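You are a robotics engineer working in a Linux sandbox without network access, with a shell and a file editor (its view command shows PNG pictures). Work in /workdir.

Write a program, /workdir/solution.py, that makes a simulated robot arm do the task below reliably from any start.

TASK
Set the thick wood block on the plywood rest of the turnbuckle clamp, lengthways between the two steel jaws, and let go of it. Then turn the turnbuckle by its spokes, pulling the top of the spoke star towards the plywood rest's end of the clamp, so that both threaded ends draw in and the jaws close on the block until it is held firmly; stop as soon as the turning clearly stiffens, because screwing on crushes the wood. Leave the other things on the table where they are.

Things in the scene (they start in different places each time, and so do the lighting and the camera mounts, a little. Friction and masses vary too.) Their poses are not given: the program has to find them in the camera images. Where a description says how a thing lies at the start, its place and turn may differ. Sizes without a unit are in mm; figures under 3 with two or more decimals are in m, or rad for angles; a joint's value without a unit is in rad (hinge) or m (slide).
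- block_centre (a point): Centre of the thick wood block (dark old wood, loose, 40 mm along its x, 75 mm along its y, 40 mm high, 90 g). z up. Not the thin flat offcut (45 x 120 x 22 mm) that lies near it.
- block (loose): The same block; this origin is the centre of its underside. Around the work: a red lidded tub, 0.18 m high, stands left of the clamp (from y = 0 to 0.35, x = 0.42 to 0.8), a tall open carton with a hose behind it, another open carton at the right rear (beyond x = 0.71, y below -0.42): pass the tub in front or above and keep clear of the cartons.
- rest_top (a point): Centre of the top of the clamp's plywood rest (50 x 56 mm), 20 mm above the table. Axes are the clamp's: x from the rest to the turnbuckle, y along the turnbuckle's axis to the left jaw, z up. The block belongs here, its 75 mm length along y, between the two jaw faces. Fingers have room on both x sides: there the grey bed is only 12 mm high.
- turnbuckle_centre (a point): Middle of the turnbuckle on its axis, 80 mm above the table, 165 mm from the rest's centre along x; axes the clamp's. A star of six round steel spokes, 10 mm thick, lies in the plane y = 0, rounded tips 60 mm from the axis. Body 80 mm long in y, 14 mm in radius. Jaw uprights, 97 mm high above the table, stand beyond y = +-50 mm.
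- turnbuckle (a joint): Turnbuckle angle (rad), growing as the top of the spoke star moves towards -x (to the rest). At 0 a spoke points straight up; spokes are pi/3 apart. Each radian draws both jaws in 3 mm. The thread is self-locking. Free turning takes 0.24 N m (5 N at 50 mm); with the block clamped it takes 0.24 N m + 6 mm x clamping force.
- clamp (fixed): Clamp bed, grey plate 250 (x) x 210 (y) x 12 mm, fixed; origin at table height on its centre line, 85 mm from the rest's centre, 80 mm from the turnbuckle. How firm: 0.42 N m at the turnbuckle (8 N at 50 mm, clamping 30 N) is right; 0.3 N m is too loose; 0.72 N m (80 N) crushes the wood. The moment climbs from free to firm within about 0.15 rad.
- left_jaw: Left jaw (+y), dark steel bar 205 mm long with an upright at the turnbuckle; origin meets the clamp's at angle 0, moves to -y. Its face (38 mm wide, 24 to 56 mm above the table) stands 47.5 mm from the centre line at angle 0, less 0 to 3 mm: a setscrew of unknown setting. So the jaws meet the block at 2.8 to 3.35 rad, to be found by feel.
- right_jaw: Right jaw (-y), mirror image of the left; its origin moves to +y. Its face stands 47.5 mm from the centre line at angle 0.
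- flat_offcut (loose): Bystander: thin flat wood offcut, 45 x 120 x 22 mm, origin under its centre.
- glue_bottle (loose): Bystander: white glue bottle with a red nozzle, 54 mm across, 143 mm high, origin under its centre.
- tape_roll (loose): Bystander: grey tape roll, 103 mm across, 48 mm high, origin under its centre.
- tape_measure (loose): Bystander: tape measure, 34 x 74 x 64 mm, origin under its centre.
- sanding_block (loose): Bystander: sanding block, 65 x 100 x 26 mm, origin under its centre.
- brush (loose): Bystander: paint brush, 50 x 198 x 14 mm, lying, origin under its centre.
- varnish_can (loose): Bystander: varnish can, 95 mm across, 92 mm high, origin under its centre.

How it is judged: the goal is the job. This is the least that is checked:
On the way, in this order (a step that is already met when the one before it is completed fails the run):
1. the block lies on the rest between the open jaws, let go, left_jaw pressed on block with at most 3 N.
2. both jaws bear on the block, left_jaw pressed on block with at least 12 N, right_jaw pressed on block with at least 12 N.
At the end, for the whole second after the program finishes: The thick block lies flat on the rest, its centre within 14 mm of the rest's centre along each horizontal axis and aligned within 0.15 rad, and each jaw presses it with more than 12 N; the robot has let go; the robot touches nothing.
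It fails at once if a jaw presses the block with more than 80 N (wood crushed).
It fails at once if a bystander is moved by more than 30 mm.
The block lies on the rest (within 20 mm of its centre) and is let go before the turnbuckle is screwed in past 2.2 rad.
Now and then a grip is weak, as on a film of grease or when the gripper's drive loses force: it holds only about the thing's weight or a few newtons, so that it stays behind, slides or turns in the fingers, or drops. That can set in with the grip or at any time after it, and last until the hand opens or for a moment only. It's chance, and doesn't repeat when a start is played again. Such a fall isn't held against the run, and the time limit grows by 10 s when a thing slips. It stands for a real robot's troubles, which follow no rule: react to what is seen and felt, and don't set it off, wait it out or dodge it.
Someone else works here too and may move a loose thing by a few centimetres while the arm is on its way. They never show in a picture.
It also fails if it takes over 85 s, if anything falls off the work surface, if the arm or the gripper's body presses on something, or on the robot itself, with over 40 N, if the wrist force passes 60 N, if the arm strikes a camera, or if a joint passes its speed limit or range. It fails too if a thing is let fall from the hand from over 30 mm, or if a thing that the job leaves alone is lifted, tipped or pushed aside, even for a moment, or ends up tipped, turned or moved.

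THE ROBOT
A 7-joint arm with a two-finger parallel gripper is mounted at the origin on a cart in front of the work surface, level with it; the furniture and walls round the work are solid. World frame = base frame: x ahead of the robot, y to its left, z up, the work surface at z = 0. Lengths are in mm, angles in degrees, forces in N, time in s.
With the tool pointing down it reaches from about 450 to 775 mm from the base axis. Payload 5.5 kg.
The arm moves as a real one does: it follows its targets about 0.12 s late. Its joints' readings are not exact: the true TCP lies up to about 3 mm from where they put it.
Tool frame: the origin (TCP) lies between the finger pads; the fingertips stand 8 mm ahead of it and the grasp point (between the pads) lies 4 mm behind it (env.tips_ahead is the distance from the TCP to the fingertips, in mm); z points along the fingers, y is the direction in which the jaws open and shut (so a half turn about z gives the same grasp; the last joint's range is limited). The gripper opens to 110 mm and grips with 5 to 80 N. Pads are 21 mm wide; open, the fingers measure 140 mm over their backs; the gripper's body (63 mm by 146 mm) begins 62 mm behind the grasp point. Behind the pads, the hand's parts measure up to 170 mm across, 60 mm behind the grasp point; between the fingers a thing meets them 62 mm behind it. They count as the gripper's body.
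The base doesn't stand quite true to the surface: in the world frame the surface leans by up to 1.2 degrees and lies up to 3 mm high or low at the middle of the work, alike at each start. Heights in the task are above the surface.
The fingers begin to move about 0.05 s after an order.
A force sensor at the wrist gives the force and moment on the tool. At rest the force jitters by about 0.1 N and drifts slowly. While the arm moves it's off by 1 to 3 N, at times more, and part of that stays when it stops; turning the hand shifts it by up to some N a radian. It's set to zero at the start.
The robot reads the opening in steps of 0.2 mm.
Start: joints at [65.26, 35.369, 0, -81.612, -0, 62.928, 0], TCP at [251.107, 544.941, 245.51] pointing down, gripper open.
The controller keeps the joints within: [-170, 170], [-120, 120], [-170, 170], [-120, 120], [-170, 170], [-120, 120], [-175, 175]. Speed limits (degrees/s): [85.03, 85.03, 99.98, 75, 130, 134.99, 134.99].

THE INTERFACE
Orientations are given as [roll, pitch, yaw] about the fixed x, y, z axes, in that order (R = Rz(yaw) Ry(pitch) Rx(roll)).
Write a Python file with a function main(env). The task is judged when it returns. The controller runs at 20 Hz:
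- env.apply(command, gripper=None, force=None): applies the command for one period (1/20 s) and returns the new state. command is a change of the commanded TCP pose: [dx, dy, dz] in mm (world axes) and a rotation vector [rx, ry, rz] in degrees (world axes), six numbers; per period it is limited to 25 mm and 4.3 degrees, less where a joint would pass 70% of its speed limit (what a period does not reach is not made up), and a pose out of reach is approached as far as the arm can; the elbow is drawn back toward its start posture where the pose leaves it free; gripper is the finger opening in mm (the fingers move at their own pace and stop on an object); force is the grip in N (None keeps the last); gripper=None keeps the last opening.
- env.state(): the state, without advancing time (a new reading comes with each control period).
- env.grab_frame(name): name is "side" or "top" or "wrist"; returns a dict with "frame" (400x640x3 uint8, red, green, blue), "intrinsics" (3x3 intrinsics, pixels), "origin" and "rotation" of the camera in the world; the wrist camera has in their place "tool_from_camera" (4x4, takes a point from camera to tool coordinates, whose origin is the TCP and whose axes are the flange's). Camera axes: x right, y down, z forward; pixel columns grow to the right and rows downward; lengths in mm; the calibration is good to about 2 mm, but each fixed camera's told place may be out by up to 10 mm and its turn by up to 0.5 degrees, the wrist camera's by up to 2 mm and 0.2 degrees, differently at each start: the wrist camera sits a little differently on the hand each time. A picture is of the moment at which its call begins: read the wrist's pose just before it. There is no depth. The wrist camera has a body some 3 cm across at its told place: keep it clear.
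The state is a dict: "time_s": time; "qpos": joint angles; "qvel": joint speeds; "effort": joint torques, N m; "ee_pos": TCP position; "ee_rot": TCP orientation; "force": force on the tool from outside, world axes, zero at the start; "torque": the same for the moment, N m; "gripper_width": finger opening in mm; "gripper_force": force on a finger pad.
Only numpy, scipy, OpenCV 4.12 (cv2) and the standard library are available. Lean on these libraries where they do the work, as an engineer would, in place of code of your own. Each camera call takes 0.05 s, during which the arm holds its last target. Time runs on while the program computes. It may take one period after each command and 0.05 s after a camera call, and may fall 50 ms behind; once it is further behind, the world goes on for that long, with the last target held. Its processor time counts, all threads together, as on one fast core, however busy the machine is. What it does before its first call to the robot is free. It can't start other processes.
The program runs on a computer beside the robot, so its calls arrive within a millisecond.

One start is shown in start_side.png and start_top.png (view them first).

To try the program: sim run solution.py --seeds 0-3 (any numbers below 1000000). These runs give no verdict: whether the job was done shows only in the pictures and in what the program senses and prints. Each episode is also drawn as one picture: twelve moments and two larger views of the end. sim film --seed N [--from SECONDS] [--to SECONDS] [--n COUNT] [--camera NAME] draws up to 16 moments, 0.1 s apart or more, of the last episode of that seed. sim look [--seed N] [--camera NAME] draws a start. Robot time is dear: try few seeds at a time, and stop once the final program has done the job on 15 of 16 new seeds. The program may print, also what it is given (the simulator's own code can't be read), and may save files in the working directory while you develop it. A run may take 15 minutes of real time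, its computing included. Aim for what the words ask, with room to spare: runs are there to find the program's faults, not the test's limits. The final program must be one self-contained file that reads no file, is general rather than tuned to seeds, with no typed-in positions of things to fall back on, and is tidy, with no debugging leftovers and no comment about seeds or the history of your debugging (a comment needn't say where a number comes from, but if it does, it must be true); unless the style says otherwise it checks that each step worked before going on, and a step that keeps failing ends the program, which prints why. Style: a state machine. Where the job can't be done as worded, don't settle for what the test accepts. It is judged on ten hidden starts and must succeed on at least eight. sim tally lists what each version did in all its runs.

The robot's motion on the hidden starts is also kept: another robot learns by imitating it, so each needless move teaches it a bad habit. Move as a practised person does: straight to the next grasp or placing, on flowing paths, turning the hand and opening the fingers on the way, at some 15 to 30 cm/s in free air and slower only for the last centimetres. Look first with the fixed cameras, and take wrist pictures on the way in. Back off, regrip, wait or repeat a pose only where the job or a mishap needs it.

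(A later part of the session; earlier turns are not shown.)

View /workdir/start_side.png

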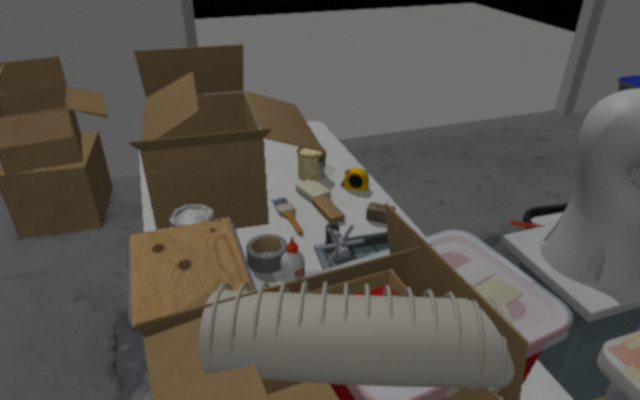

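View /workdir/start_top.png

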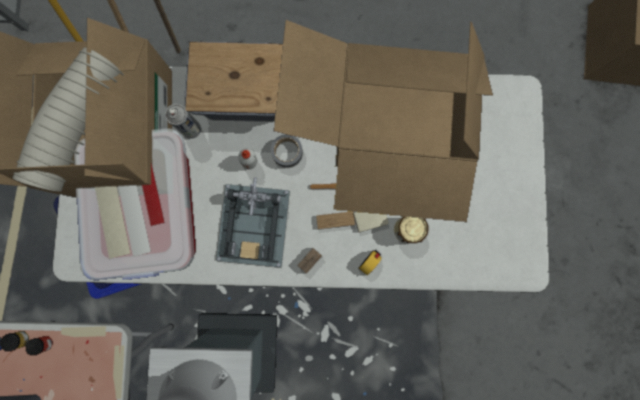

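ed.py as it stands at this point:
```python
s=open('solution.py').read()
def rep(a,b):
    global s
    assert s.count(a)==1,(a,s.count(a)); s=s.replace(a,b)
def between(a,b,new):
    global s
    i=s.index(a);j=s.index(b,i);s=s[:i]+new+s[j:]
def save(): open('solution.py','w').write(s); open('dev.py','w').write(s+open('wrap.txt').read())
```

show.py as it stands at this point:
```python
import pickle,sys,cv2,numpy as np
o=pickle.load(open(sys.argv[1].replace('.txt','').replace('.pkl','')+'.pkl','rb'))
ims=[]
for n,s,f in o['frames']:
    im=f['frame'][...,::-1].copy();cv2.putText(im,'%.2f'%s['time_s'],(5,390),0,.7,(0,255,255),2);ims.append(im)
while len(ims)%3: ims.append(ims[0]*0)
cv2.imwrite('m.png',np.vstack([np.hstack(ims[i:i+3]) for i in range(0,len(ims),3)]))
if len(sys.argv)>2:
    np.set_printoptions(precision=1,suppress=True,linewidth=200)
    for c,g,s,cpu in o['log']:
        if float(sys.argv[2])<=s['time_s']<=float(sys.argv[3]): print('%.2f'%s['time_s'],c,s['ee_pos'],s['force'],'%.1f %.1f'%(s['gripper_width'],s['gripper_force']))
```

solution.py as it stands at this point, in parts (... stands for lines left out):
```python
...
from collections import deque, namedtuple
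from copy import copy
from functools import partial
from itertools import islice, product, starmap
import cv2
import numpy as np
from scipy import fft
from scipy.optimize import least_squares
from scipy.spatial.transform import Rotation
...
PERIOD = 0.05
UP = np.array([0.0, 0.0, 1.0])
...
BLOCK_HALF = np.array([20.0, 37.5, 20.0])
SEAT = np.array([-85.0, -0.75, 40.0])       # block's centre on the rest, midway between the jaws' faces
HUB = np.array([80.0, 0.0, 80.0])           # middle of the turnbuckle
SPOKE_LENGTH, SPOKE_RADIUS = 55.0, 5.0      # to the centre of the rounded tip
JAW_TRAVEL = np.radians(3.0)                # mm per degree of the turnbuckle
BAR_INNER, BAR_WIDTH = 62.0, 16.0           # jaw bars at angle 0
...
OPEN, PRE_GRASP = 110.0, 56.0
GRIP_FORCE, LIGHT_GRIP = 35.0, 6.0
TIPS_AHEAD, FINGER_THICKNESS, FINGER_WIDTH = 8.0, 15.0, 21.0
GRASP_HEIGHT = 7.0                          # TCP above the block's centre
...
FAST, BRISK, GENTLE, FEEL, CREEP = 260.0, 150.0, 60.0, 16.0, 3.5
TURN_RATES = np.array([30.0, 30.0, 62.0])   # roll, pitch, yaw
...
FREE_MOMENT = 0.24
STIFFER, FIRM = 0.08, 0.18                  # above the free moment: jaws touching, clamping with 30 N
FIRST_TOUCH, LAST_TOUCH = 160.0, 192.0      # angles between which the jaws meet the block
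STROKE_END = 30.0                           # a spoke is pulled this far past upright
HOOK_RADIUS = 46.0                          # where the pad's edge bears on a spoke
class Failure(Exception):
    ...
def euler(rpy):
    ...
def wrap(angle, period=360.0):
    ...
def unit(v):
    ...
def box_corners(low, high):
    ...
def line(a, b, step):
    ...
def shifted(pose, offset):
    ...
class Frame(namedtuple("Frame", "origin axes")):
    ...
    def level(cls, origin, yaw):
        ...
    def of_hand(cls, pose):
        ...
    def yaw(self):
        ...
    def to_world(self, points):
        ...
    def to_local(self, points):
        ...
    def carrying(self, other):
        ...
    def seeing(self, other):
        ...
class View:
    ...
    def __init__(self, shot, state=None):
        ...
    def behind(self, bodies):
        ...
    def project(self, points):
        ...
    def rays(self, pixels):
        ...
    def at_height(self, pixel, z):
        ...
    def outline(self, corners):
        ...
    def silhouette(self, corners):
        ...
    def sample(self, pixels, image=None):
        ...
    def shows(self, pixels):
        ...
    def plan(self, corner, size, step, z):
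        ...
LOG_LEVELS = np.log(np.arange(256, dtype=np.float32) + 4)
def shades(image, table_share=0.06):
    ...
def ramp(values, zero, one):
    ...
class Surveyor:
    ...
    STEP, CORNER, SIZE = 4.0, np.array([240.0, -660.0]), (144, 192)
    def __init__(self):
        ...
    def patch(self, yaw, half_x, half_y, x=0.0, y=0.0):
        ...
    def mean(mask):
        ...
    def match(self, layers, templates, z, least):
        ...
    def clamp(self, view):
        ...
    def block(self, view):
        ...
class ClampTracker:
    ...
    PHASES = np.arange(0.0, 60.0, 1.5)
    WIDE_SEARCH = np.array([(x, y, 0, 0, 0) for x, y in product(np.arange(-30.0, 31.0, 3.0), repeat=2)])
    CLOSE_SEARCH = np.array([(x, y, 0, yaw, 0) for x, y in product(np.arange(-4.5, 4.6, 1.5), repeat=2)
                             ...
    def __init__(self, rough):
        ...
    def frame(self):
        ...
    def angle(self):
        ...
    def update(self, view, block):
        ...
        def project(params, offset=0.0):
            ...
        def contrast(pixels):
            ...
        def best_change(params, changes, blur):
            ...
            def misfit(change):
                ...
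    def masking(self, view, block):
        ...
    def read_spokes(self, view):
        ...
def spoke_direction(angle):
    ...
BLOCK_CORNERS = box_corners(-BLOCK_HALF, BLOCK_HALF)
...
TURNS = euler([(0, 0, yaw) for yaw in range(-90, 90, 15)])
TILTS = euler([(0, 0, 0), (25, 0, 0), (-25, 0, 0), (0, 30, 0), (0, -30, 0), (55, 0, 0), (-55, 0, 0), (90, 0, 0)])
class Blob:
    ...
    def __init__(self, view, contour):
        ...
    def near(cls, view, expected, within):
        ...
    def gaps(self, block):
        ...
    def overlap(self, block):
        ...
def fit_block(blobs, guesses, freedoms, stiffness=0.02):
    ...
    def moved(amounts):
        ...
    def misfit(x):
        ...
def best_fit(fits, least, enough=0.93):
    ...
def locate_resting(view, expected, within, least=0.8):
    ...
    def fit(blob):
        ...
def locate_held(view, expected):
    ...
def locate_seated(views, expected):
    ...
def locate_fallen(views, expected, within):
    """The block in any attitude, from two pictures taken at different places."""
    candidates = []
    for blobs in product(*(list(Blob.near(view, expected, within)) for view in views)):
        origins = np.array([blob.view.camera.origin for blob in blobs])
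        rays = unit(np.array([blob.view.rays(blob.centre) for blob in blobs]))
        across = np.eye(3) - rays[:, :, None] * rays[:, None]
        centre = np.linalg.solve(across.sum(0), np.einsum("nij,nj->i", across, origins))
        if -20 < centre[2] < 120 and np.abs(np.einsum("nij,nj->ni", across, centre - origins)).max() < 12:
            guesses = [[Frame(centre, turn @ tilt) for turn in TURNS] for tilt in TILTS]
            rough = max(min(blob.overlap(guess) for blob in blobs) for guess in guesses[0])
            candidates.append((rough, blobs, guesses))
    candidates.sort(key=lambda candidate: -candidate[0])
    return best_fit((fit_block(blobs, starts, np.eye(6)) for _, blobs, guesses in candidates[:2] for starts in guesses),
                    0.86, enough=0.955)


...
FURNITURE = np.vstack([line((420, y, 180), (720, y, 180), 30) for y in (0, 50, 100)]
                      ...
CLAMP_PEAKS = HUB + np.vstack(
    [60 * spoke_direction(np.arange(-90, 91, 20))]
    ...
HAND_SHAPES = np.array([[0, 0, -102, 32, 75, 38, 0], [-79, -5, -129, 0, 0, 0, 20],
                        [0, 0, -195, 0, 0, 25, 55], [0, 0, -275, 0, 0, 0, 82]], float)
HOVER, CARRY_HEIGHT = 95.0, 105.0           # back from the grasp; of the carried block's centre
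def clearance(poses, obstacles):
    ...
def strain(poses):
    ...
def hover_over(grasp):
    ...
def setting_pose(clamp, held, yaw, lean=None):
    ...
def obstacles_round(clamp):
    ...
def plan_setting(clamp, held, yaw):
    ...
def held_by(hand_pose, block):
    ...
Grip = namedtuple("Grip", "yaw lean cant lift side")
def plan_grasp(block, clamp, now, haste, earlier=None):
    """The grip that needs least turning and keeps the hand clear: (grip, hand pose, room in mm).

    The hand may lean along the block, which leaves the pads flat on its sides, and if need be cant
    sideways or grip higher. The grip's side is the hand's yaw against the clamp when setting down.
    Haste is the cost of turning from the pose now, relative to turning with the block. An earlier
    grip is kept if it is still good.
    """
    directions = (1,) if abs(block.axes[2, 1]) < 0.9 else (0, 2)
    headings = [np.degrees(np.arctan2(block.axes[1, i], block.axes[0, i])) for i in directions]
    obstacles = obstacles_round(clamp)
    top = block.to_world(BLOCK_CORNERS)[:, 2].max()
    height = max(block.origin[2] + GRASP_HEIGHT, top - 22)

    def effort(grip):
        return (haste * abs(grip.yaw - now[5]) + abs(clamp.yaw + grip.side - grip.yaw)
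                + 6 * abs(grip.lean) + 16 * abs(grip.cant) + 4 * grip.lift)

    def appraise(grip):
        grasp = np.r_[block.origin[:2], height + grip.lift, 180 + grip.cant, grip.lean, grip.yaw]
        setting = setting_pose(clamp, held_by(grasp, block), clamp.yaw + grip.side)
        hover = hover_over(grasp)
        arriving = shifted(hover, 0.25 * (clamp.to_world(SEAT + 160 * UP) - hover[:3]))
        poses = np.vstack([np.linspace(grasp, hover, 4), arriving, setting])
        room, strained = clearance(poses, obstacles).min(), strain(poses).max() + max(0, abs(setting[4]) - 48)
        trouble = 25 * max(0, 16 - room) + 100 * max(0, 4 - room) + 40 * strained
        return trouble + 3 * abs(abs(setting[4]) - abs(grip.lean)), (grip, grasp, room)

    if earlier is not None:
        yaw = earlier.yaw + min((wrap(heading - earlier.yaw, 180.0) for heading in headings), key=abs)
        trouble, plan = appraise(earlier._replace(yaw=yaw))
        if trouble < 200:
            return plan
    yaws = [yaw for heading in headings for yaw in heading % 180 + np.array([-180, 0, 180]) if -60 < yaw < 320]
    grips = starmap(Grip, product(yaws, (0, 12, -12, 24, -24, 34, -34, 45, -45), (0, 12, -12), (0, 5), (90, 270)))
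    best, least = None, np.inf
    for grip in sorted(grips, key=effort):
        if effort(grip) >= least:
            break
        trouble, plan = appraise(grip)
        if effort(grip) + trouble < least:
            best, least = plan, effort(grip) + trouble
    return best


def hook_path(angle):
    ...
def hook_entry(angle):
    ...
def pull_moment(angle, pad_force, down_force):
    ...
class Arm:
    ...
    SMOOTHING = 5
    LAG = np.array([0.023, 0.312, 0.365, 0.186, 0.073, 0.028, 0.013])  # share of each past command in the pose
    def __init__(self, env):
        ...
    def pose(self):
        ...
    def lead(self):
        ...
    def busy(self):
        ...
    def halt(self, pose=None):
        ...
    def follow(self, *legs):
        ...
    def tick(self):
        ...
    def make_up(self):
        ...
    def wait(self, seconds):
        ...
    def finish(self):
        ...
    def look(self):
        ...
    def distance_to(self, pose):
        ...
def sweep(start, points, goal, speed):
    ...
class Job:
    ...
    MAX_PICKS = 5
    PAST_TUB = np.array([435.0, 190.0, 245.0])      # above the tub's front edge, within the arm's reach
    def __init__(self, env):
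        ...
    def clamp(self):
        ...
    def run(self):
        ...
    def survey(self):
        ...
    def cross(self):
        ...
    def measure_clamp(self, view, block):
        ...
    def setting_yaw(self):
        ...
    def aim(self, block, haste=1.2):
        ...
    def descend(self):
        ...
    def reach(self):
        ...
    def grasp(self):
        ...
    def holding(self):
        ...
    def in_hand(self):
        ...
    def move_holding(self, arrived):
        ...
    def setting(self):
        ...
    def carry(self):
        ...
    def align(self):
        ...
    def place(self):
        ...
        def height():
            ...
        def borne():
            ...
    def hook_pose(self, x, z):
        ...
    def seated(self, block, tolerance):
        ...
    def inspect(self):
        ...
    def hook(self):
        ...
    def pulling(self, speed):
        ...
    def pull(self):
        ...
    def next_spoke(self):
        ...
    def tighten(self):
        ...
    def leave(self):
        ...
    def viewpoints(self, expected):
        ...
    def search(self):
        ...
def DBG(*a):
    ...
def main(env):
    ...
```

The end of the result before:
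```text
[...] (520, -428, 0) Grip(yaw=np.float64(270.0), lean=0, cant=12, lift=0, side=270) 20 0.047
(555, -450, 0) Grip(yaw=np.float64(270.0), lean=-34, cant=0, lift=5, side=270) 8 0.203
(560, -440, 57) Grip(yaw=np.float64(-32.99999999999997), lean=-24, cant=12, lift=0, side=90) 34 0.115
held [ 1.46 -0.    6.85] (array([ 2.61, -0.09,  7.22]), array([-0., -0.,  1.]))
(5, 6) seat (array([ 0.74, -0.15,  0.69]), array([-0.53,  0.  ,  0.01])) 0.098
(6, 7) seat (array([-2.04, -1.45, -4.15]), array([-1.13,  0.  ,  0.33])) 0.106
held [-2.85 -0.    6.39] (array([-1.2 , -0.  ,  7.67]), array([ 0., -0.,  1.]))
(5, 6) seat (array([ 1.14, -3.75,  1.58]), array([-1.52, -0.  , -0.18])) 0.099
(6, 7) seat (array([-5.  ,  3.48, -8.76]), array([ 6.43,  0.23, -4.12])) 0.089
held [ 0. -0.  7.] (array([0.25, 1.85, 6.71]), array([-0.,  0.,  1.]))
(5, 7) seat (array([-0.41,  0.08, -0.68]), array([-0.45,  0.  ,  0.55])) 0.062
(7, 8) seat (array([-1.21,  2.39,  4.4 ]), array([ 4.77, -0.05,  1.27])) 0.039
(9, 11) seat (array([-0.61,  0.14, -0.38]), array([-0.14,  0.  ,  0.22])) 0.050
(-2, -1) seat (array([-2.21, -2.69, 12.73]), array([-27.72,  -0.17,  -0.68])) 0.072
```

```bash
cd /workdir; cat > t14.py <<'E'
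from solution import *
np.set_printoptions(precision=0,suppress=True,linewidth=200)
C=Frame.level([600,-218,1.5],-10);B=Frame.level([607,-393,21.5],8.5)
for yaw in(278.5,98.5):
 for lean in(0,12,24,34):
  for cant in (-12,-18):
    l,c=(-lean,cant) if yaw>200 else (lean,-cant)
    g=np.r_[607,-393,28.5,180+c,l,yaw];h=hover_over(g);P=np.vstack([np.linspace(g,h,4),shifted(h,.25*(C.to_world(SEAT+160*UP)-h[:3])),setting_pose(C,held_by(g,B),260 if yaw>200 else 80)])
    print(yaw,l,c,clearance(P,FURNITURE),clearance(P,C.to_world(CLAMP_PEAKS)),strain(P))
E
python3 t14.py
```

```text
278.5 0 -12 [-37. -37. -21. -17.  30. 107.] [22. 30. 56. 85. 82. 35.] [0. 0. 0. 0. 0. 0.]
278.5 0 -18 [-33. -33. -28. -17.  31. 107.] [22. 27. 51. 80. 73. 35.] [0. 0. 0. 0. 0. 0.]
278.5 -12 -12 [ 1.  4. 11. 13. 59. 86.] [ 9. 13. 38. 66. 59. 35.] [0. 0. 0. 0. 0. 0.]
278.5 -12 -18 [ 6.  7. 11. 15. 60. 86.] [ 9. 10. 34. 62. 51. 35.] [0. 0. 0. 0. 0. 0.]
278.5 -24 -12 [35. 43. 44. 48. 87. 72.] [-7.  0. 21. 44. 35. 34.] [0. 0. 0. 0. 0. 0.]
278.5 -24 -18 [40. 44. 44. 50. 88. 75.] [-7. -4. 10. 31. 28. 35.] [0. 0. 0. 0. 0. 0.]
278.5 -34 -12 [ 62.  68.  69.  76. 110.  31.] [-21. -13.   1.  26.  14.  23.] [0. 0. 0. 0. 0. 0.]
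278.5 -34 -18 [ 67.  68.  69.  79. 111.  34.] [-21. -13. -11.  17.  10.  24.] [0. 0. 0. 0. 0. 0.]
98.5 0 12 [-37. -37. -21. -17.  30. 134.] [22. 30. 56. 85. 82. 35.] [0. 0. 0. 0. 0. 0.]
98.5 0 18 [-33. -33. -28. -17.  17. 134.] [22. 27. 51. 80. 73. 35.] [0. 0. 0. 0. 0. 0.]
98.5 12 12 [  1.   4.   1.  13.  48. 119.] [ 9. 13. 38. 66. 59. 35.] [0. 0. 0. 0. 0. 0.]
98.5 12 18 [  6.   7.  -1.   2.  38. 120.] [ 9. 10. 34. 62. 51. 35.] [0. 0. 0. 0. 0. 0.]
98.5 24 12 [16. -4.  6. 31. 79. 72.] [-7.  0. 22. 49. 35. 34.] [0. 0. 0. 0. 0. 0.]
98.5 24 18 [23.  4.  3. 23. 72. 75.] [-7. -4. 17. 45. 28. 35.] [0. 0. 0. 0. 0. 0.]
98.5 34 12 [ 19.  20.  38.  62. 107.  31.] [-21. -13.   6.  26.  14.  23.] [0. 0. 0. 0. 0. 0.]
98.5 34 18 [ 25.  24.  38.  58. 101.  34.] [-21. -13.   3.  25.  10.  24.] [0. 0. 0. 0. 0. 0.]
```

```bash
cd /workdir; python3 - <<'E'
from ed import *
rep('''    grips = starmap(Grip, product(yaws, (0, 12, -12, 24, -24, 34, -34, 45, -45), (0''','''    leans = (0, 8, -8, 16, -16, 24, -24, 34, -34, 45, -45)
    grips = starmap(Grip, product(yaws, leans, (0''')
rep('''    return best_fit((fit_block(blobs, starts, np.eye(6)) for _, blobs, guesses in candidates[:2] for starts in guesses),
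                    0.86, enough=0.955)
''','''    fits = (fit_block(blobs, starts, np.eye(6)) for _, blobs, guesses in candidates[:2] for starts in guesses)
    block = best_fit(fits, 0.86, enough=0.95)
    if block is not None and np.abs(block.axes[2, [0, 2]]).max() > np.cos(np.radians(10)):
        return Frame.level(block.origin, np.degrees(np.arctan2(-block.axes[0, 1], block.axes[1, 1])))
    return block
''')
save()
E
for s in 23 8 13 25; do sim run dev.py --seeds $s; done
```

```text
seed 23: ran (18.76 s, 0.16 s of it while the program computed)
  peaks (forces smoothed over 0.04 s; joint_speed as a share of its limit): {'wrist_N': 12.47, 'joint_speed': 0.69}; upsets: ['block was moved 27 mm at 3.5 s']
  printed:
    Block clamped; the turnbuckle stands at 194 degrees.
    d/r_9221877634 T=17.4 slow: [(0.1, 144), (3.41, 233), (4.06, 139), (4.11, 162), (4.36, 276), (4.41, 146), (4.91, 64), (4.96, 107), (7.41, 216), (10.16, 261)]
    0.00 [ 596. -224.    0.] -9.999999999999998 [ 580. -416.   20.] 0.0
    0.00 plan [ 580. -416.   27.  192.  -24.  270.] 270 18
    3.46 clamp True ([260, 218, 97, 102], array([ 599.6, -217.4,    1.6,  -10.1,    3.9])) 16.5 76 [74.]
    4.06 plan [ 607.3 -393.3   28.6  180.   -16.   278.4] 270 4
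    4.36 plan [ 607.1 -393.2   28.6  180.   -16.   278.4] 270 4
    4.91 plan [ 606.5 -393.1   28.6  180.   -16.   278.5] 270 4
    5.96 grip 39.93 34.958624839782715 [-1.81  2.92  3.56]
    7.51 clamp True ([204, 163, 73, 59], array([ 599. , -217.5,    1.8,  -10.1,    3.9])) 16.5 76 [74. 75.]
    7.51 setting [ 515.4 -202.3   48.6  180.   -16.   259.9] [-0.9  0.3  6.8]
    8.51 placed [ 0.  -0.  -0.6 -0.  -0.   0. ] [-1.93  2.03 10.64]
    10.06 clamp True ([204, 165, 70, 82], array([ 598.7, -217.4,    0.8,  -10.3,    3.7])) 16.5 76 [74. 75. 70.]
    10.06 seat [0.5 0.4 0.3] 0.6 -0.03
    17.36 seat [ 0.7 -0.4  1. ] -0.7 0.0
seed 23 drawn, picture: /workdir/pics/film_14_23.png
1 run
seed 8: ran (22.85 s)
  peaks (forces smoothed over 0.04 s; joint_speed as a share of its limit): {'wrist_N': 12.46, 'joint_speed': 0.52}; upsets: ['block was moved 16 mm at 4.1 s']
  printed:
    Block clamped; the turnbuckle stands at 189 degrees.
    d/r_9221949184 T=21.5 slow: [(4.6, 72), (7.9, 64), (10.6, 81)]
    0.00 [ 524. -188.    0.] 8.0 [ 428. -508.   20.] 119.99999999999999
    0.00 plan [ 428. -508.   27.  180.    0.  210.] 270 35
    3.45 clamp True ([255, 224, 78, 106], array([ 526.4, -186.6,   -0.5,    6.8,    0.7])) 22.5 22 [14.]
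    4.25 plan [ 439.5 -498.5   26.5  180.     0.   207.5] 270 35
    4.60 plan [ 439.6 -496.5   26.5  180.     0.   207. ] 270 35
    5.00 plan [ 439.7 -495.2   26.5  180.     0.   206.8] 270 35
    6.05 grip 39.93 35.00157594680786 [-2.08  2.61  6.13]
    8.00 clamp True ([185, 151, 60, 65], array([ 526.4, -185.4,    0.6,    7.1,    1. ])) 12.0 12 [14. 19.]
    8.00 setting [ 442.  -196.2   46.4  180.    -0.   277.1] [0.3 1.1 5.8]
    9.00 placed [ 0.  -0.  -0.7  0.  -0.   0. ] [ 4.4  -0.23 11.74]
    10.55 clamp True ([204, 169, 60, 79], array([ 526.3, -184.6,   -0.1,    6.7,    0.7])) 12.0 12 [14. 19. 14.]
    10.55 seat [-0.6 -0.4 -0.3] 0.4 -0.02
    21.50 seat [-0.7 -1.2  0.8] -0.3 0.0
seed 8 drawn, picture: /workdir/pics/film_15_8.png
1 run
seed 13: ran (20.97 s, 0.07 s of it while the program computed)
  peaks (forces smoothed over 0.04 s; joint_speed as a share of its limit): {'wrist_N': 9.08, 'joint_speed': 0.56}; upsets: ['block was moved 32 mm at 3.7 s']
  printed:
    Block clamped; the turnbuckle stands at 166 degrees.
    d/r_9222021256 T=19.6 slow: [(0.17, 240), (3.32, 76), (4.17, 191)]
    0.00 [ 608. -216.    0.] -6.000000000000001 [ 560. -444.   20.] 165.0
    0.00 plan [ 560. -444.   27.  192.  -34.  255.] 270 22
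    3.37 clamp True ([260, 202, 76, 89], array([ 605.1, -221.1,   -0.9,   -5.8,    3.2])) 3.0 63 [61.]
    4.12 plan [ 538.4 -480.6   26.1  192.    34.   254.2] 270 16
    4.72 plan [ 537.8 -481.    26.1  192.    34.   253.2] 270 18
    5.87 plan [ 537.4 -480.3   26.1  192.    34.   252.1] 270 20
    7.47 grip 45.496 8.224947905637237 [-1.78 -1.2   2.67]
    9.52 clamp True ([117, 102, 44, 45], array([ 603.4, -223.5,   -0.2,   -6.7,    3.2])) 3.0 63 [61. 60.]
    9.52 setting [ 518.6 -216.3   48.3  180.    33.4  263.3] [3.1 0.8 8.2]
    10.52 placed [-0.   0.  -0.9 -0.   0.  -0. ] [-0.42 -1.49  1.72]
    12.32 clamp True ([204, 147, 60, 74], array([ 603.3, -220.9,   -0.8,   -6.4,    3.3])) 3.0 63 [61. 60. 64.]
    12.32 seat [-0.8 -2.7 -0.1] 2.8 0.03
    19.62 seat [-0.3 -3.3  0.5] -0.5 0.0
seed 13 drawn, picture: /workdir/pics/film_16_13.png
1 run
seed 25: ran (20.6 s)
  peaks (forces smoothed over 0.04 s; joint_speed as a share of its limit): {'wrist_N': 10.52, 'joint_speed': 0.7}
  printed:
    Block clamped; the turnbuckle stands at 177 degrees.
    d/r_9222084967 T=19.2 slow: [(3.4, 112), (4.25, 110), (10.65, 211)]
    0.00 [ 520. -200.    0.] -2.0 [ 504. -504.   20.] 67.5
    0.00 plan [ 504.  -504.    27.   180.    16.   157.5] 90 22
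    3.45 clamp True ([260, 218, 83, 111], array([ 531.6, -196.2,   -0.3,   -3.7,    2.4])) 48.0 48 [45.]
    4.25 plan [ 514.9 -505.3   26.7  180.    16.   157.5] 90 14
    4.60 plan [ 515.6 -504.6   26.7  180.    16.   157.5] 90 13
    5.00 plan [ 515.6 -504.4   26.7  180.    16.   157.2] 90 14
    6.05 grip 39.93 34.98059928417206 [-2.13  2.76  5.47]
    8.05 clamp True ([143, 114, 60, 47], array([ 533.2, -197.8,    0.5,   -3.6,    2.3])) 43.5 44 [45. 44.]
    8.05 setting [ 448.3 -193.6   45.8  180.    16.    86.4] [1.8 1.5 5. ]
    9.05 placed [-0.1 -1.1 -0.1 -0.   0.1  0.2] [-1.61  1.5  10.89]
    10.60 clamp True ([201, 166, 72, 74], array([ 532.7, -197.6,   -1.1,   -3.7,    2.5])) 45.0 45 [45. 44. 47.]
    10.60 seat [ 2.1 -1.1  1.2] 0.1 0.01
    19.25 seat [2.2 3.8 1.6] 0.2 0.0
seed 25 drawn, picture: /workdir/pics/film_17_25.png
1 run
```

View /workdir/pics/film_16_13.png

```bash
cd /workdir; for n in 9221877634 9221949184 9222021256 9222084967 9221618063; do echo $n lost $(grep -c lost d/r_$n.txt); grep -E 'STATE' d/r_$n.txt | tr '\n' ' ' | sed 's/STATE//g'; echo; grep ' M ' d/r_$n.txt | tail -14 | cut -c1-75; done; python3 show.py d/r_9222021256 3.3 8.2 | awk 'NR%2'
```

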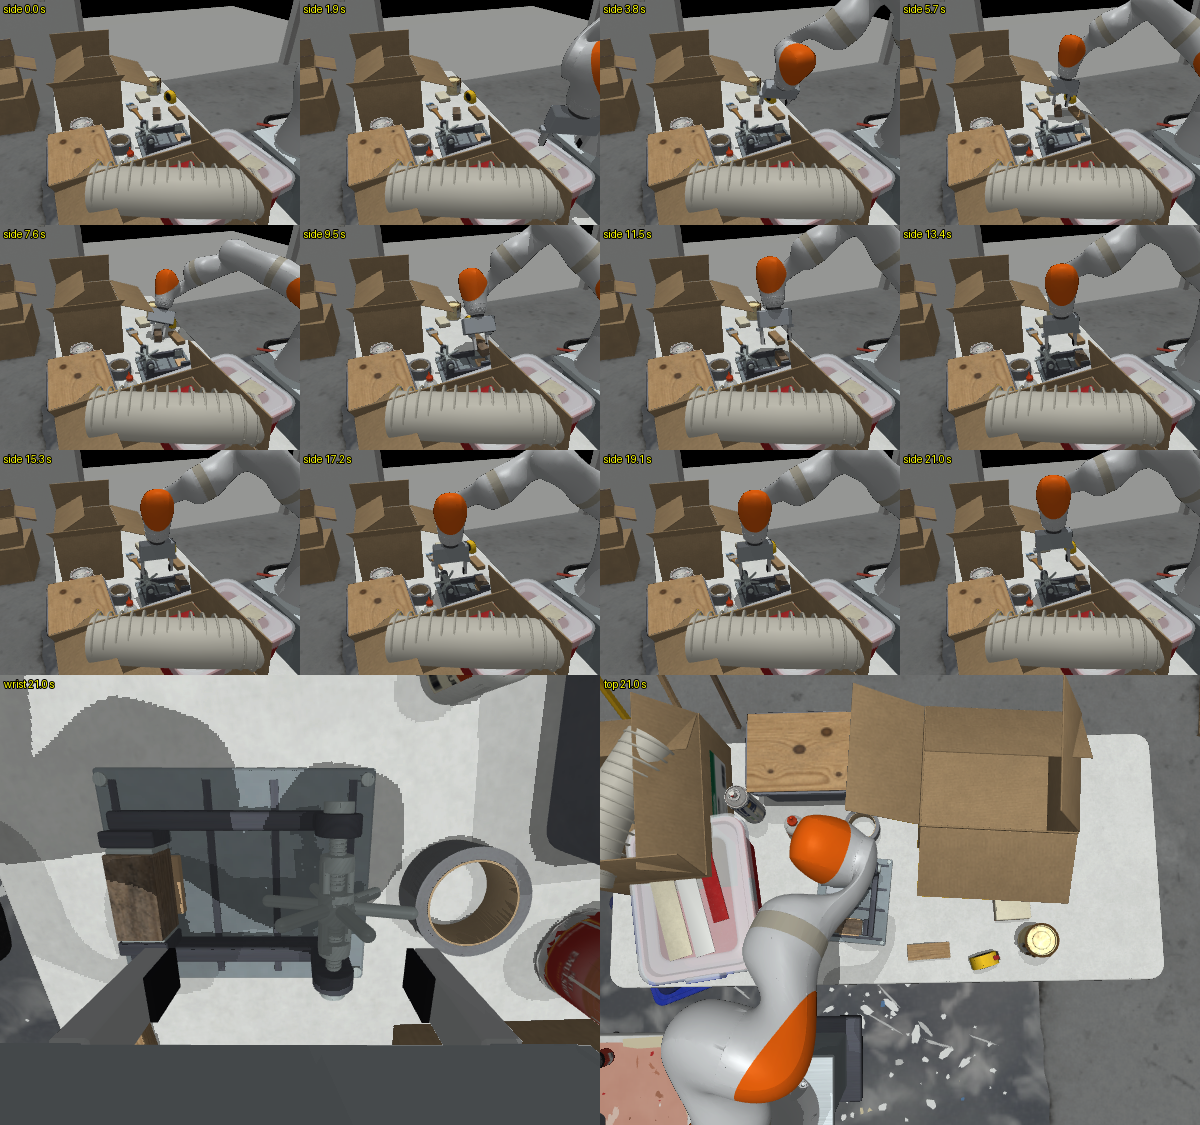

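```text
9221877634 lost 0
0.00  survey 0.00  cross 3.46  reach 4.91  grasp 5.96  carry 7.31  align 7.51  place 8.66  inspect 10.06  hook 10.66  pull 12.16  next_spoke 12.16  hook 13.11  pull 16.36  tighten 16.71  leave 
16.06 M 7.6 187.6 0.224 free 0.245 [ 4.9 -0.1 -4.3] 4.82
16.11 M 8.6 188.6 0.224 free 0.245 [ 5.3  0.  -4.5] 4.82
16.16 M 9.6 189.6 0.225 free 0.245 [ 5.6  0.1 -4.5] 4.82
16.21 M 10.5 190.5 0.225 free 0.245 [ 5.4  0.1 -4.3] 4.81
16.26 M 11.5 191.5 0.265 free 0.245 [ 6.3 -0.2 -5. ] 5.64
16.31 M 12.4 192.4 0.318 free 0.245 [ 7.8 -0.1 -5.9] 6.75
16.36 M 13.3 193.3 0.371 free 0.245 [ 9.1 -0.3 -6.2] 7.84
16.41 M 14.1 194.1 0.404 free 0.245 [ 9.  -0.3 -6.9] 8.52
16.46 M 14.3 194.3 0.379 free 0.245 [ 9.2  0.7 -6.1] 7.98
16.51 M 14.2 194.2 0.302 free 0.245 [ 7.2  0.5 -4.2] 6.36
16.56 M 14.2 194.2 0.302 free 0.245 [ 7.3  0.5 -4.3] 6.37
16.61 M 14.3 194.3 0.317 free 0.245 [ 7.5  0.2 -4.3] 6.68
16.66 M 14.3 194.3 0.364 free 0.245 [ 8.8  0.1 -4.9] 7.67
16.71 M 14.4 194.4 0.426 free 0.245 [10.   0.4 -5.5] 8.97
9221949184 lost 0
0.00  survey 0.00  cross 3.45  reach 5.00  grasp 6.05  carry 7.80  align 8.00  place 9.15  inspect 10.55  hook 11.15  pull 11.75  next_spoke 11.75  hook 12.70  pull 13.95  next_spoke 13.95  hook 14.90  pull 16.15  next_spoke 16.15  hook 17.10  pull 20.10  tighten 20.85  leave 
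20.20 M 7.8 187.8 0.208 free 0.254 [ 6.4 -1.2 -4.1] 4.48
20.25 M 7.5 187.5 0.058 free 0.254 [ 3.4 -0.8 -1.3] 1.25
20.30 M 7.4 187.4 0.030 free 0.254 [ 2.4 -0.8 -0.5] 0.64
20.35 M 7.4 187.4 0.035 free 0.254 [ 2.6 -0.6 -0.9] 0.75
20.40 M 7.5 187.5 0.061 free 0.254 [ 3.  -0.8 -0.8] 1.31
20.45 M 7.6 187.6 0.102 free 0.254 [ 3.9 -0.6 -1.5] 2.21
20.50 M 7.7 187.7 0.160 free 0.254 [ 5.4 -0.8 -2.1] 3.44
20.55 M 7.8 187.8 0.217 free 0.254 [ 6.6 -1.3 -3. ] 4.67
20.60 M 7.9 187.9 0.280 free 0.254 [ 8.2 -1.5 -3.9] 6.03
20.65 M 8.0 188.0 0.348 free 0.254 [ 9.9 -1.5 -5. ] 7.49
20.70 M 8.1 188.1 0.414 free 0.254 [11.5 -1.8 -6.3] 8.91
20.75 M 8.3 188.3 0.418 free 0.254 [11.7 -1.7 -6.4] 8.98
20.80 M 8.5 188.5 0.429 free 0.254 [11.8 -1.7 -6.4] 9.22
20.85 M 8.7 188.7 0.441 free 0.254 [12.2 -1.7 -6.4] 9.48
9222021256 lost 0
0.00  survey 0.00  cross 3.37  reach 5.87  grasp 7.47  carry 9.32  align 9.52  place 10.67  inspect 12.32  hook 12.87  pull 13.57  next_spoke 13.57  hook 14.52  pull 15.77  next_spoke 15.77  hook 16.72  pull 18.42  tighten 18.97  leave 
18.12 M -19.7 160.3 0.249 free 0.262 [ 4.6 -0.9 -1.3] 4.21
18.17 M -18.9 161.1 0.251 free 0.262 [ 4.7 -1.  -1.7] 4.1
18.22 M -18.1 161.9 0.257 free 0.262 [ 4.1 -1.1 -2.2] 3.99
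18.27 M -17.3 162.7 0.256 free 0.262 [ 4.3 -1.1 -2.4] 3.88
18.32 M -16.4 163.6 0.290 free 0.262 [ 4.4 -0.7 -3.1] 4.29
18.37 M -15.7 164.3 0.339 free 0.262 [ 5.1 -0.9 -4. ] 4.91
18.42 M -14.9 165.1 0.391 free 0.262 [ 6.2 -1.  -4.9] 5.61
18.47 M -14.2 165.8 0.410 free 0.262 [ 5.3 -1.3 -5.5] 5.78
18.52 M -14.2 165.8 0.237 free 0.262 [ 3.5 -1.1 -3.9] 3.11
18.77 M -14.4 165.6 0.053 free 0.262 [ 1.1 -0.8 -0.8] 0.76
18.82 M -14.3 165.7 0.161 free 0.262 [ 2.6 -0.6 -2.1] 2.36
18.87 M -14.2 165.8 0.282 free 0.262 [ 4.6 -1.  -3.5] 4.12
18.92 M -14.1 165.9 0.425 free 0.262 [ 6.6 -1.2 -5.7] 6.06
18.97 M -14.0 166.0 0.460 free 0.262 [ 7.1 -1.5 -6.2] 6.53
9222084967 lost 5
0.00  survey 0.00  cross 3.45  reach 5.00  grasp 6.05  carry 7.85  align 8.05  place 9.20  inspect 10.60  hook 11.05  pull 12.05  next_spoke 12.05  hook 13.00  pull 14.25  next_spoke 14.25  hook 15.20  pull 17.60  tighten 18.60  leave 
17.40 M -6.9 173.1 0.244 free 0.263 [ 3.9  0.  -3.2] 3.77
17.45 M -6.1 173.9 0.245 free 0.263 [ 3.8  0.5 -3.4] 3.8
17.50 M -5.3 174.7 0.283 free 0.263 [ 4.7  0.2 -3.9] 4.45
17.55 M -4.6 175.4 0.336 free 0.263 [ 5.6 -0.  -4.7] 5.33
17.60 M -3.8 176.2 0.386 free 0.263 [ 6.4 -0.3 -5.5] 6.25
17.65 M -3.1 176.9 0.397 free 0.263 [ 6.1  0.4 -5.8] 6.67
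17.70 M -3.2 176.8 0.148 free 0.263 [ 2.8  2.5 -1.5] 2.56
18.30 M -3.3 176.7 0.060 free 0.263 [ 1.4  0.4 -0.3] 1.04
18.35 M -3.2 176.8 0.156 free 0.263 [ 3.2  0.3 -1.7] 2.65
18.40 M -3.1 176.9 0.270 free 0.263 [ 5.  -0.  -3.4] 4.58
18.45 M -3.0 177.0 0.396 free 0.263 [ 7.1 -0.1 -5.6] 6.68
18.50 M -2.9 177.1 0.435 free 0.263 [ 7.6 -0.3 -6.4] 7.35
18.55 M -2.7 177.3 0.438 free 0.263 [ 7.6 -0.4 -6.5] 7.5
18.60 M -2.6 177.4 0.449 free 0.263 [ 8.1 -0.6 -7. ] 7.71
9221618063 lost 0
0.00  survey 0.00  cross 3.10  reach 4.80  grasp 5.85  carry 7.80  align 8.00  place 9.10  inspect 10.50  hook 11.10  pull 11.70  next_spoke 11.70  hook 12.65  pull 13.90  next_spoke 13.90  hook 14.85  pull 16.60  tighten 17.15  leave 
16.30 M -18.7 161.3 0.251 free 0.256 [-0.   0.1 -3.7] 3.33
16.35 M -17.9 162.1 0.249 free 0.256 [ 0.  -0.3 -3.6] 3.37
16.40 M -17.1 162.9 0.245 free 0.256 [ 0.3 -0.1 -3.4] 3.4
16.45 M -16.4 163.6 0.252 free 0.256 [ 0.4  0.3 -3.8] 3.41
16.50 M -15.6 164.4 0.286 free 0.256 [ 0.7 -0.2 -4.2] 3.93
16.55 M -14.8 165.2 0.334 free 0.256 [ 1.5 -0.7 -4.9] 4.65
16.60 M -14.1 165.9 0.392 free 0.256 [ 2.4 -0.3 -5.8] 5.44
16.65 M -13.4 166.6 0.409 free 0.256 [ 1.8 -0.3 -5.9] 5.76
16.70 M -13.4 166.6 0.216 free 0.256 [-0.3 -0.1 -3.7] 2.9
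16.95 M -13.6 166.4 0.036 free 0.256 [-3.   0.3 -0.7] 0.53
17.00 M -13.5 166.5 0.144 free 0.256 [-1.3 -0.2 -2. ] 2.11
17.05 M -13.4 166.6 0.268 free 0.256 [ 0.5 -0.1 -3.6] 3.89
17.10 M -13.3 166.7 0.406 free 0.256 [ 2.5 -0.3 -5.5] 5.88
17.15 M -13.2 166.8 0.456 free 0.256 [ 3.2 -0.5 -6.6] 6.46
3.32 [  2.6 -12.6  -1.2  -0.5  -0.    0.2] [ 511.5 -175.2  218.1] [-1.   1.  -0.6] 110.1 0.0
3.42 [  2.4 -11.8  -3.6  -0.5  -0.    0.2] [ 515.6 -193.4  215.8] [-1.1  1.5 -0.7] 110.1 0.0
3.52 [  2.2 -11.1  -6.   -0.5  -0.    0.2] [ 520.3 -216.2  209.9] [-0.7  2.2  0.3] 110.1 0.0
3.62 [  2.1 -10.8  -6.9  -0.5  -0.    0.2] [ 524.9 -238.7  199.5] [0.1 1.3 0.1] 110.1 0.0
3.72 [  2.1 -10.8  -6.9  -0.5  -0.    0.2] [ 529.2 -260.5  186.4] [-0.9  2.  -0.9] 110.1 0.0
3.82 [  2.1 -10.8  -6.9  -0.5  -0.    0.2] [ 533.4 -282.1  172.6] [-0.7  1.6  0.5] 110.1 0.0
3.92 [  2.1 -10.8  -6.9  -0.5  -0.    0.2] [ 537.7 -303.7  158.8] [-0.7  0.7 -0.1] 110.1 0.0
4.02 [  2.1 -10.8  -6.9  -0.5  -0.    0.2] [ 542.  -325.3  144.9] [-0.2  0.6 -1.1] 110.1 0.0
4.17 [ 1.6 -9.2 -5.8 -0.1 -0.1  0.2] [ 546.8 -350.   128.9] [ 0.7  3.3 -0.4] 110.1 0.0
4.27 [ 0.5 -5.9 -3.4  0.7 -0.2  0.1] [ 549.9 -366.2  118.4] [ 0.3  0.2 -1.9] 110.1 0.0
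4.37 [-0.6 -2.6 -1.1  1.4 -0.4 -0. ] [ 551.1 -379.4  110.2] [-0.1  0.3 -2.1] 110.1 0.0
4.47 [-0.6 -2.6 -1.1  1.4 -0.4 -0. ] [ 550.6 -387.3  105.9] [-0.2  0.2 -0.4] 110.1 0.0
4.57 [-0.6 -2.6 -1.1  1.4 -0.4 -0. ] [ 549.5 -393.2  103.3] [0.  0.7 0.6] 110.1 0.0
4.72 [-0.6 -2.6 -1.1  1.4 -0.4 -0. ] [ 547.7 -400.7  100.6] [-0.9 -0.3  0.1] 110.1 0.0
4.82 [-0.6 -2.6 -1.1  1.4 -0.4 -0. ] [ 547.1 -404.1   98.8] [-0.   1.2  0.1] 84.0 0.0
4.92 [-0.6 -2.6 -1.1  1.4 -0.4 -0. ] [ 545.8 -409.1   96.6] [-0.3  0.6 -0.2] 59.8 0.0
5.02 [-0.7 -2.6 -1.1  1.4 -0.4 -0. ] [ 544.5 -414.4   94.4] [-0.4  0.2 -0.4] 56.4 0.0
5.12 [-0.7 -2.6 -1.1  1.4 -0.4 -0. ] [ 543.2 -419.7   92.2] [-0.1  0.3 -0.5] 56.1 0.0
5.22 [-0.7 -2.6 -1.1  1.4 -0.4 -0. ] [ 541.9 -425.    89.9] [-0.1  0.4 -0.4] 55.9 0.0
5.32 [-0.7 -2.6 -1.1  1.4 -0.4 -0. ] [ 540.6 -430.3   87.7] [-0.   0.3  0.3] 55.9 0.0
5.42 [-0.7 -2.6 -1.1  1.4 -0.4 -0. ] [ 539.3 -435.6   85.5] [-0.4  0.  -0.8] 55.9 0.0
5.52 [-0.7 -2.6 -1.1  1.4 -0.4 -0. ] [ 538.  -440.8   83.2] [-0.2  0.   0.2] 55.9 0.0
5.62 [-0.7 -2.6 -1.1  1.4 -0.4 -0. ] [ 536.8 -446.1   81.1] [-0.8  0.5 -0. ] 55.9 0.0
5.72 [-0.7 -2.6 -1.1  1.4 -0.4 -0. ] [ 535.4 -451.4   78.8] [-0.3 -0.4 -0.7] 55.9 0.0
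5.87 [-0.7 -2.6 -1.1  1.4 -0.4 -0. ] [ 533.5 -458.7   75.9] [-1.  -0.4 -0.3] 55.9 0.0
5.97 [-0.7 -2.6 -1.1  1.4 -0.4 -0.1] [ 532.9 -462.1   74.3] [0.1 0.7 0.5] 55.9 0.0
6.07 [-0.7 -2.6 -1.1  1.4 -0.4 -0.1] [ 531.6 -467.2   72.2] [ 0.1 -0.5 -0.2] 55.9 0.0
6.17 [-0.7 -2.6 -1.1  1.4 -0.4 -0.1] [ 530.2 -472.3   69.9] [ 0.1  0.1 -0.3] 55.9 0.0
6.27 [-0.7 -2.6 -1.1  1.4 -0.4 -0.1] [ 528.8 -477.5   67.7] [ 0.3 -0.3 -0.3] 55.9 0.0
6.37 [-0.7 -2.6 -1.1  1.4 -0.4 -0.1] [ 527.4 -482.6   65.5] [-0.2 -1.  -0.5] 55.9 0.0
6.47 [-0.7 -2.6 -1.1  1.4 -0.5 -0.1] [ 526.  -487.7   63.3] [-0.4 -0.9 -0.8] 55.9 0.0
6.57 [ 0.3 -0.7 -2.3  0.9 -0.3 -0.1] [ 524.7 -492.6   60.8] [-0.1 -1.8 -1. ] 55.9 0.0
6.67 [ 1.   0.8 -2.8  0.3 -0.1 -0. ] [ 524.5 -495.    56.8] [-1.2 -2.3 -1.6] 55.9 0.0
6.77 [ 1.2  1.5 -2.7  0.   0.   0. ] [ 526.  -494.3   51.6] [-1.3 -1.9 -1.5] 55.9 0.0
6.87 [ 1.1  1.4 -2.4  0.   0.   0. ] [ 528.2 -491.7   46.2] [-0.8 -1.4 -1.4] 55.9 0.0
6.97 [ 1.1  1.4 -2.4  0.   0.   0. ] [ 530.5 -488.9   41.3] [-1.2 -1.5 -1.3] 55.9 0.0
7.07 [ 1.1  1.4 -2.4  0.   0.   0. ] [ 532.7 -486.2   36.5] [-0.7 -1.8 -1.1] 55.9 0.0
7.17 [ 0.7  0.9 -1.5  0.   0.   0. ] [ 534.8 -483.5   31.8] [-0.7 -0.4 -1.1] 55.9 0.0
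7.27 [ 0.2  0.3 -0.6  0.   0.   0. ] [ 536.4 -481.5   28.3] [-0.7 -0.9 -1.2] 55.9 0.0
7.37 [0. 0. 0. 0. 0. 0.] [ 537.2 -480.5   26.6] [-0.6 -0.8 -1.2] 55.9 0.0
7.47 [0. 0. 0. 0. 0. 0.] [ 537.4 -480.4   26.3] [-1.8 -1.2  2.7] 45.5 8.2
7.57 [-1.5 -1.8  3.2  0.   0.   0. ] [ 537.1 -480.7   26.8] [-0.4 -0.4 -2.7] 45.5 7.8
7.67 [-2.9 -3.7  6.5  0.   0.   0. ] [ 534.8 -483.2   31.5] [ 0.  -0.  -2.8] 45.5 7.8
7.77 [-3.7 -4.6  8.1  0.   0.   0. ] [ 529.9 -489.4   42.5] [ 0.6 -0.4 -2.2] 44.8 30.6
7.87 [-3.7 -4.6  8.1  0.   0.   0. ] [ 523.2 -498.1   57.6] [-0.6  0.3 -1.7] 44.8 30.6
7.97 [-2.5  0.2  6.7  0.   0.1  0.2] [ 516.1 -506.7   73.5] [-1.1 -3.3 -1.3] 44.8 30.6
8.07 [-0.8  7.1  4.7  0.1  0.3  0.5] [ 510.4 -508.8   87.6] [-2.  -4.4 -0.8] 44.8 30.6
8.17 [ 0.6 12.6  2.8  0.1  0.4  0.8] [ 507.9 -498.8   98.3] [-0.9 -3.7 -1.2] 44.8 30.6
```

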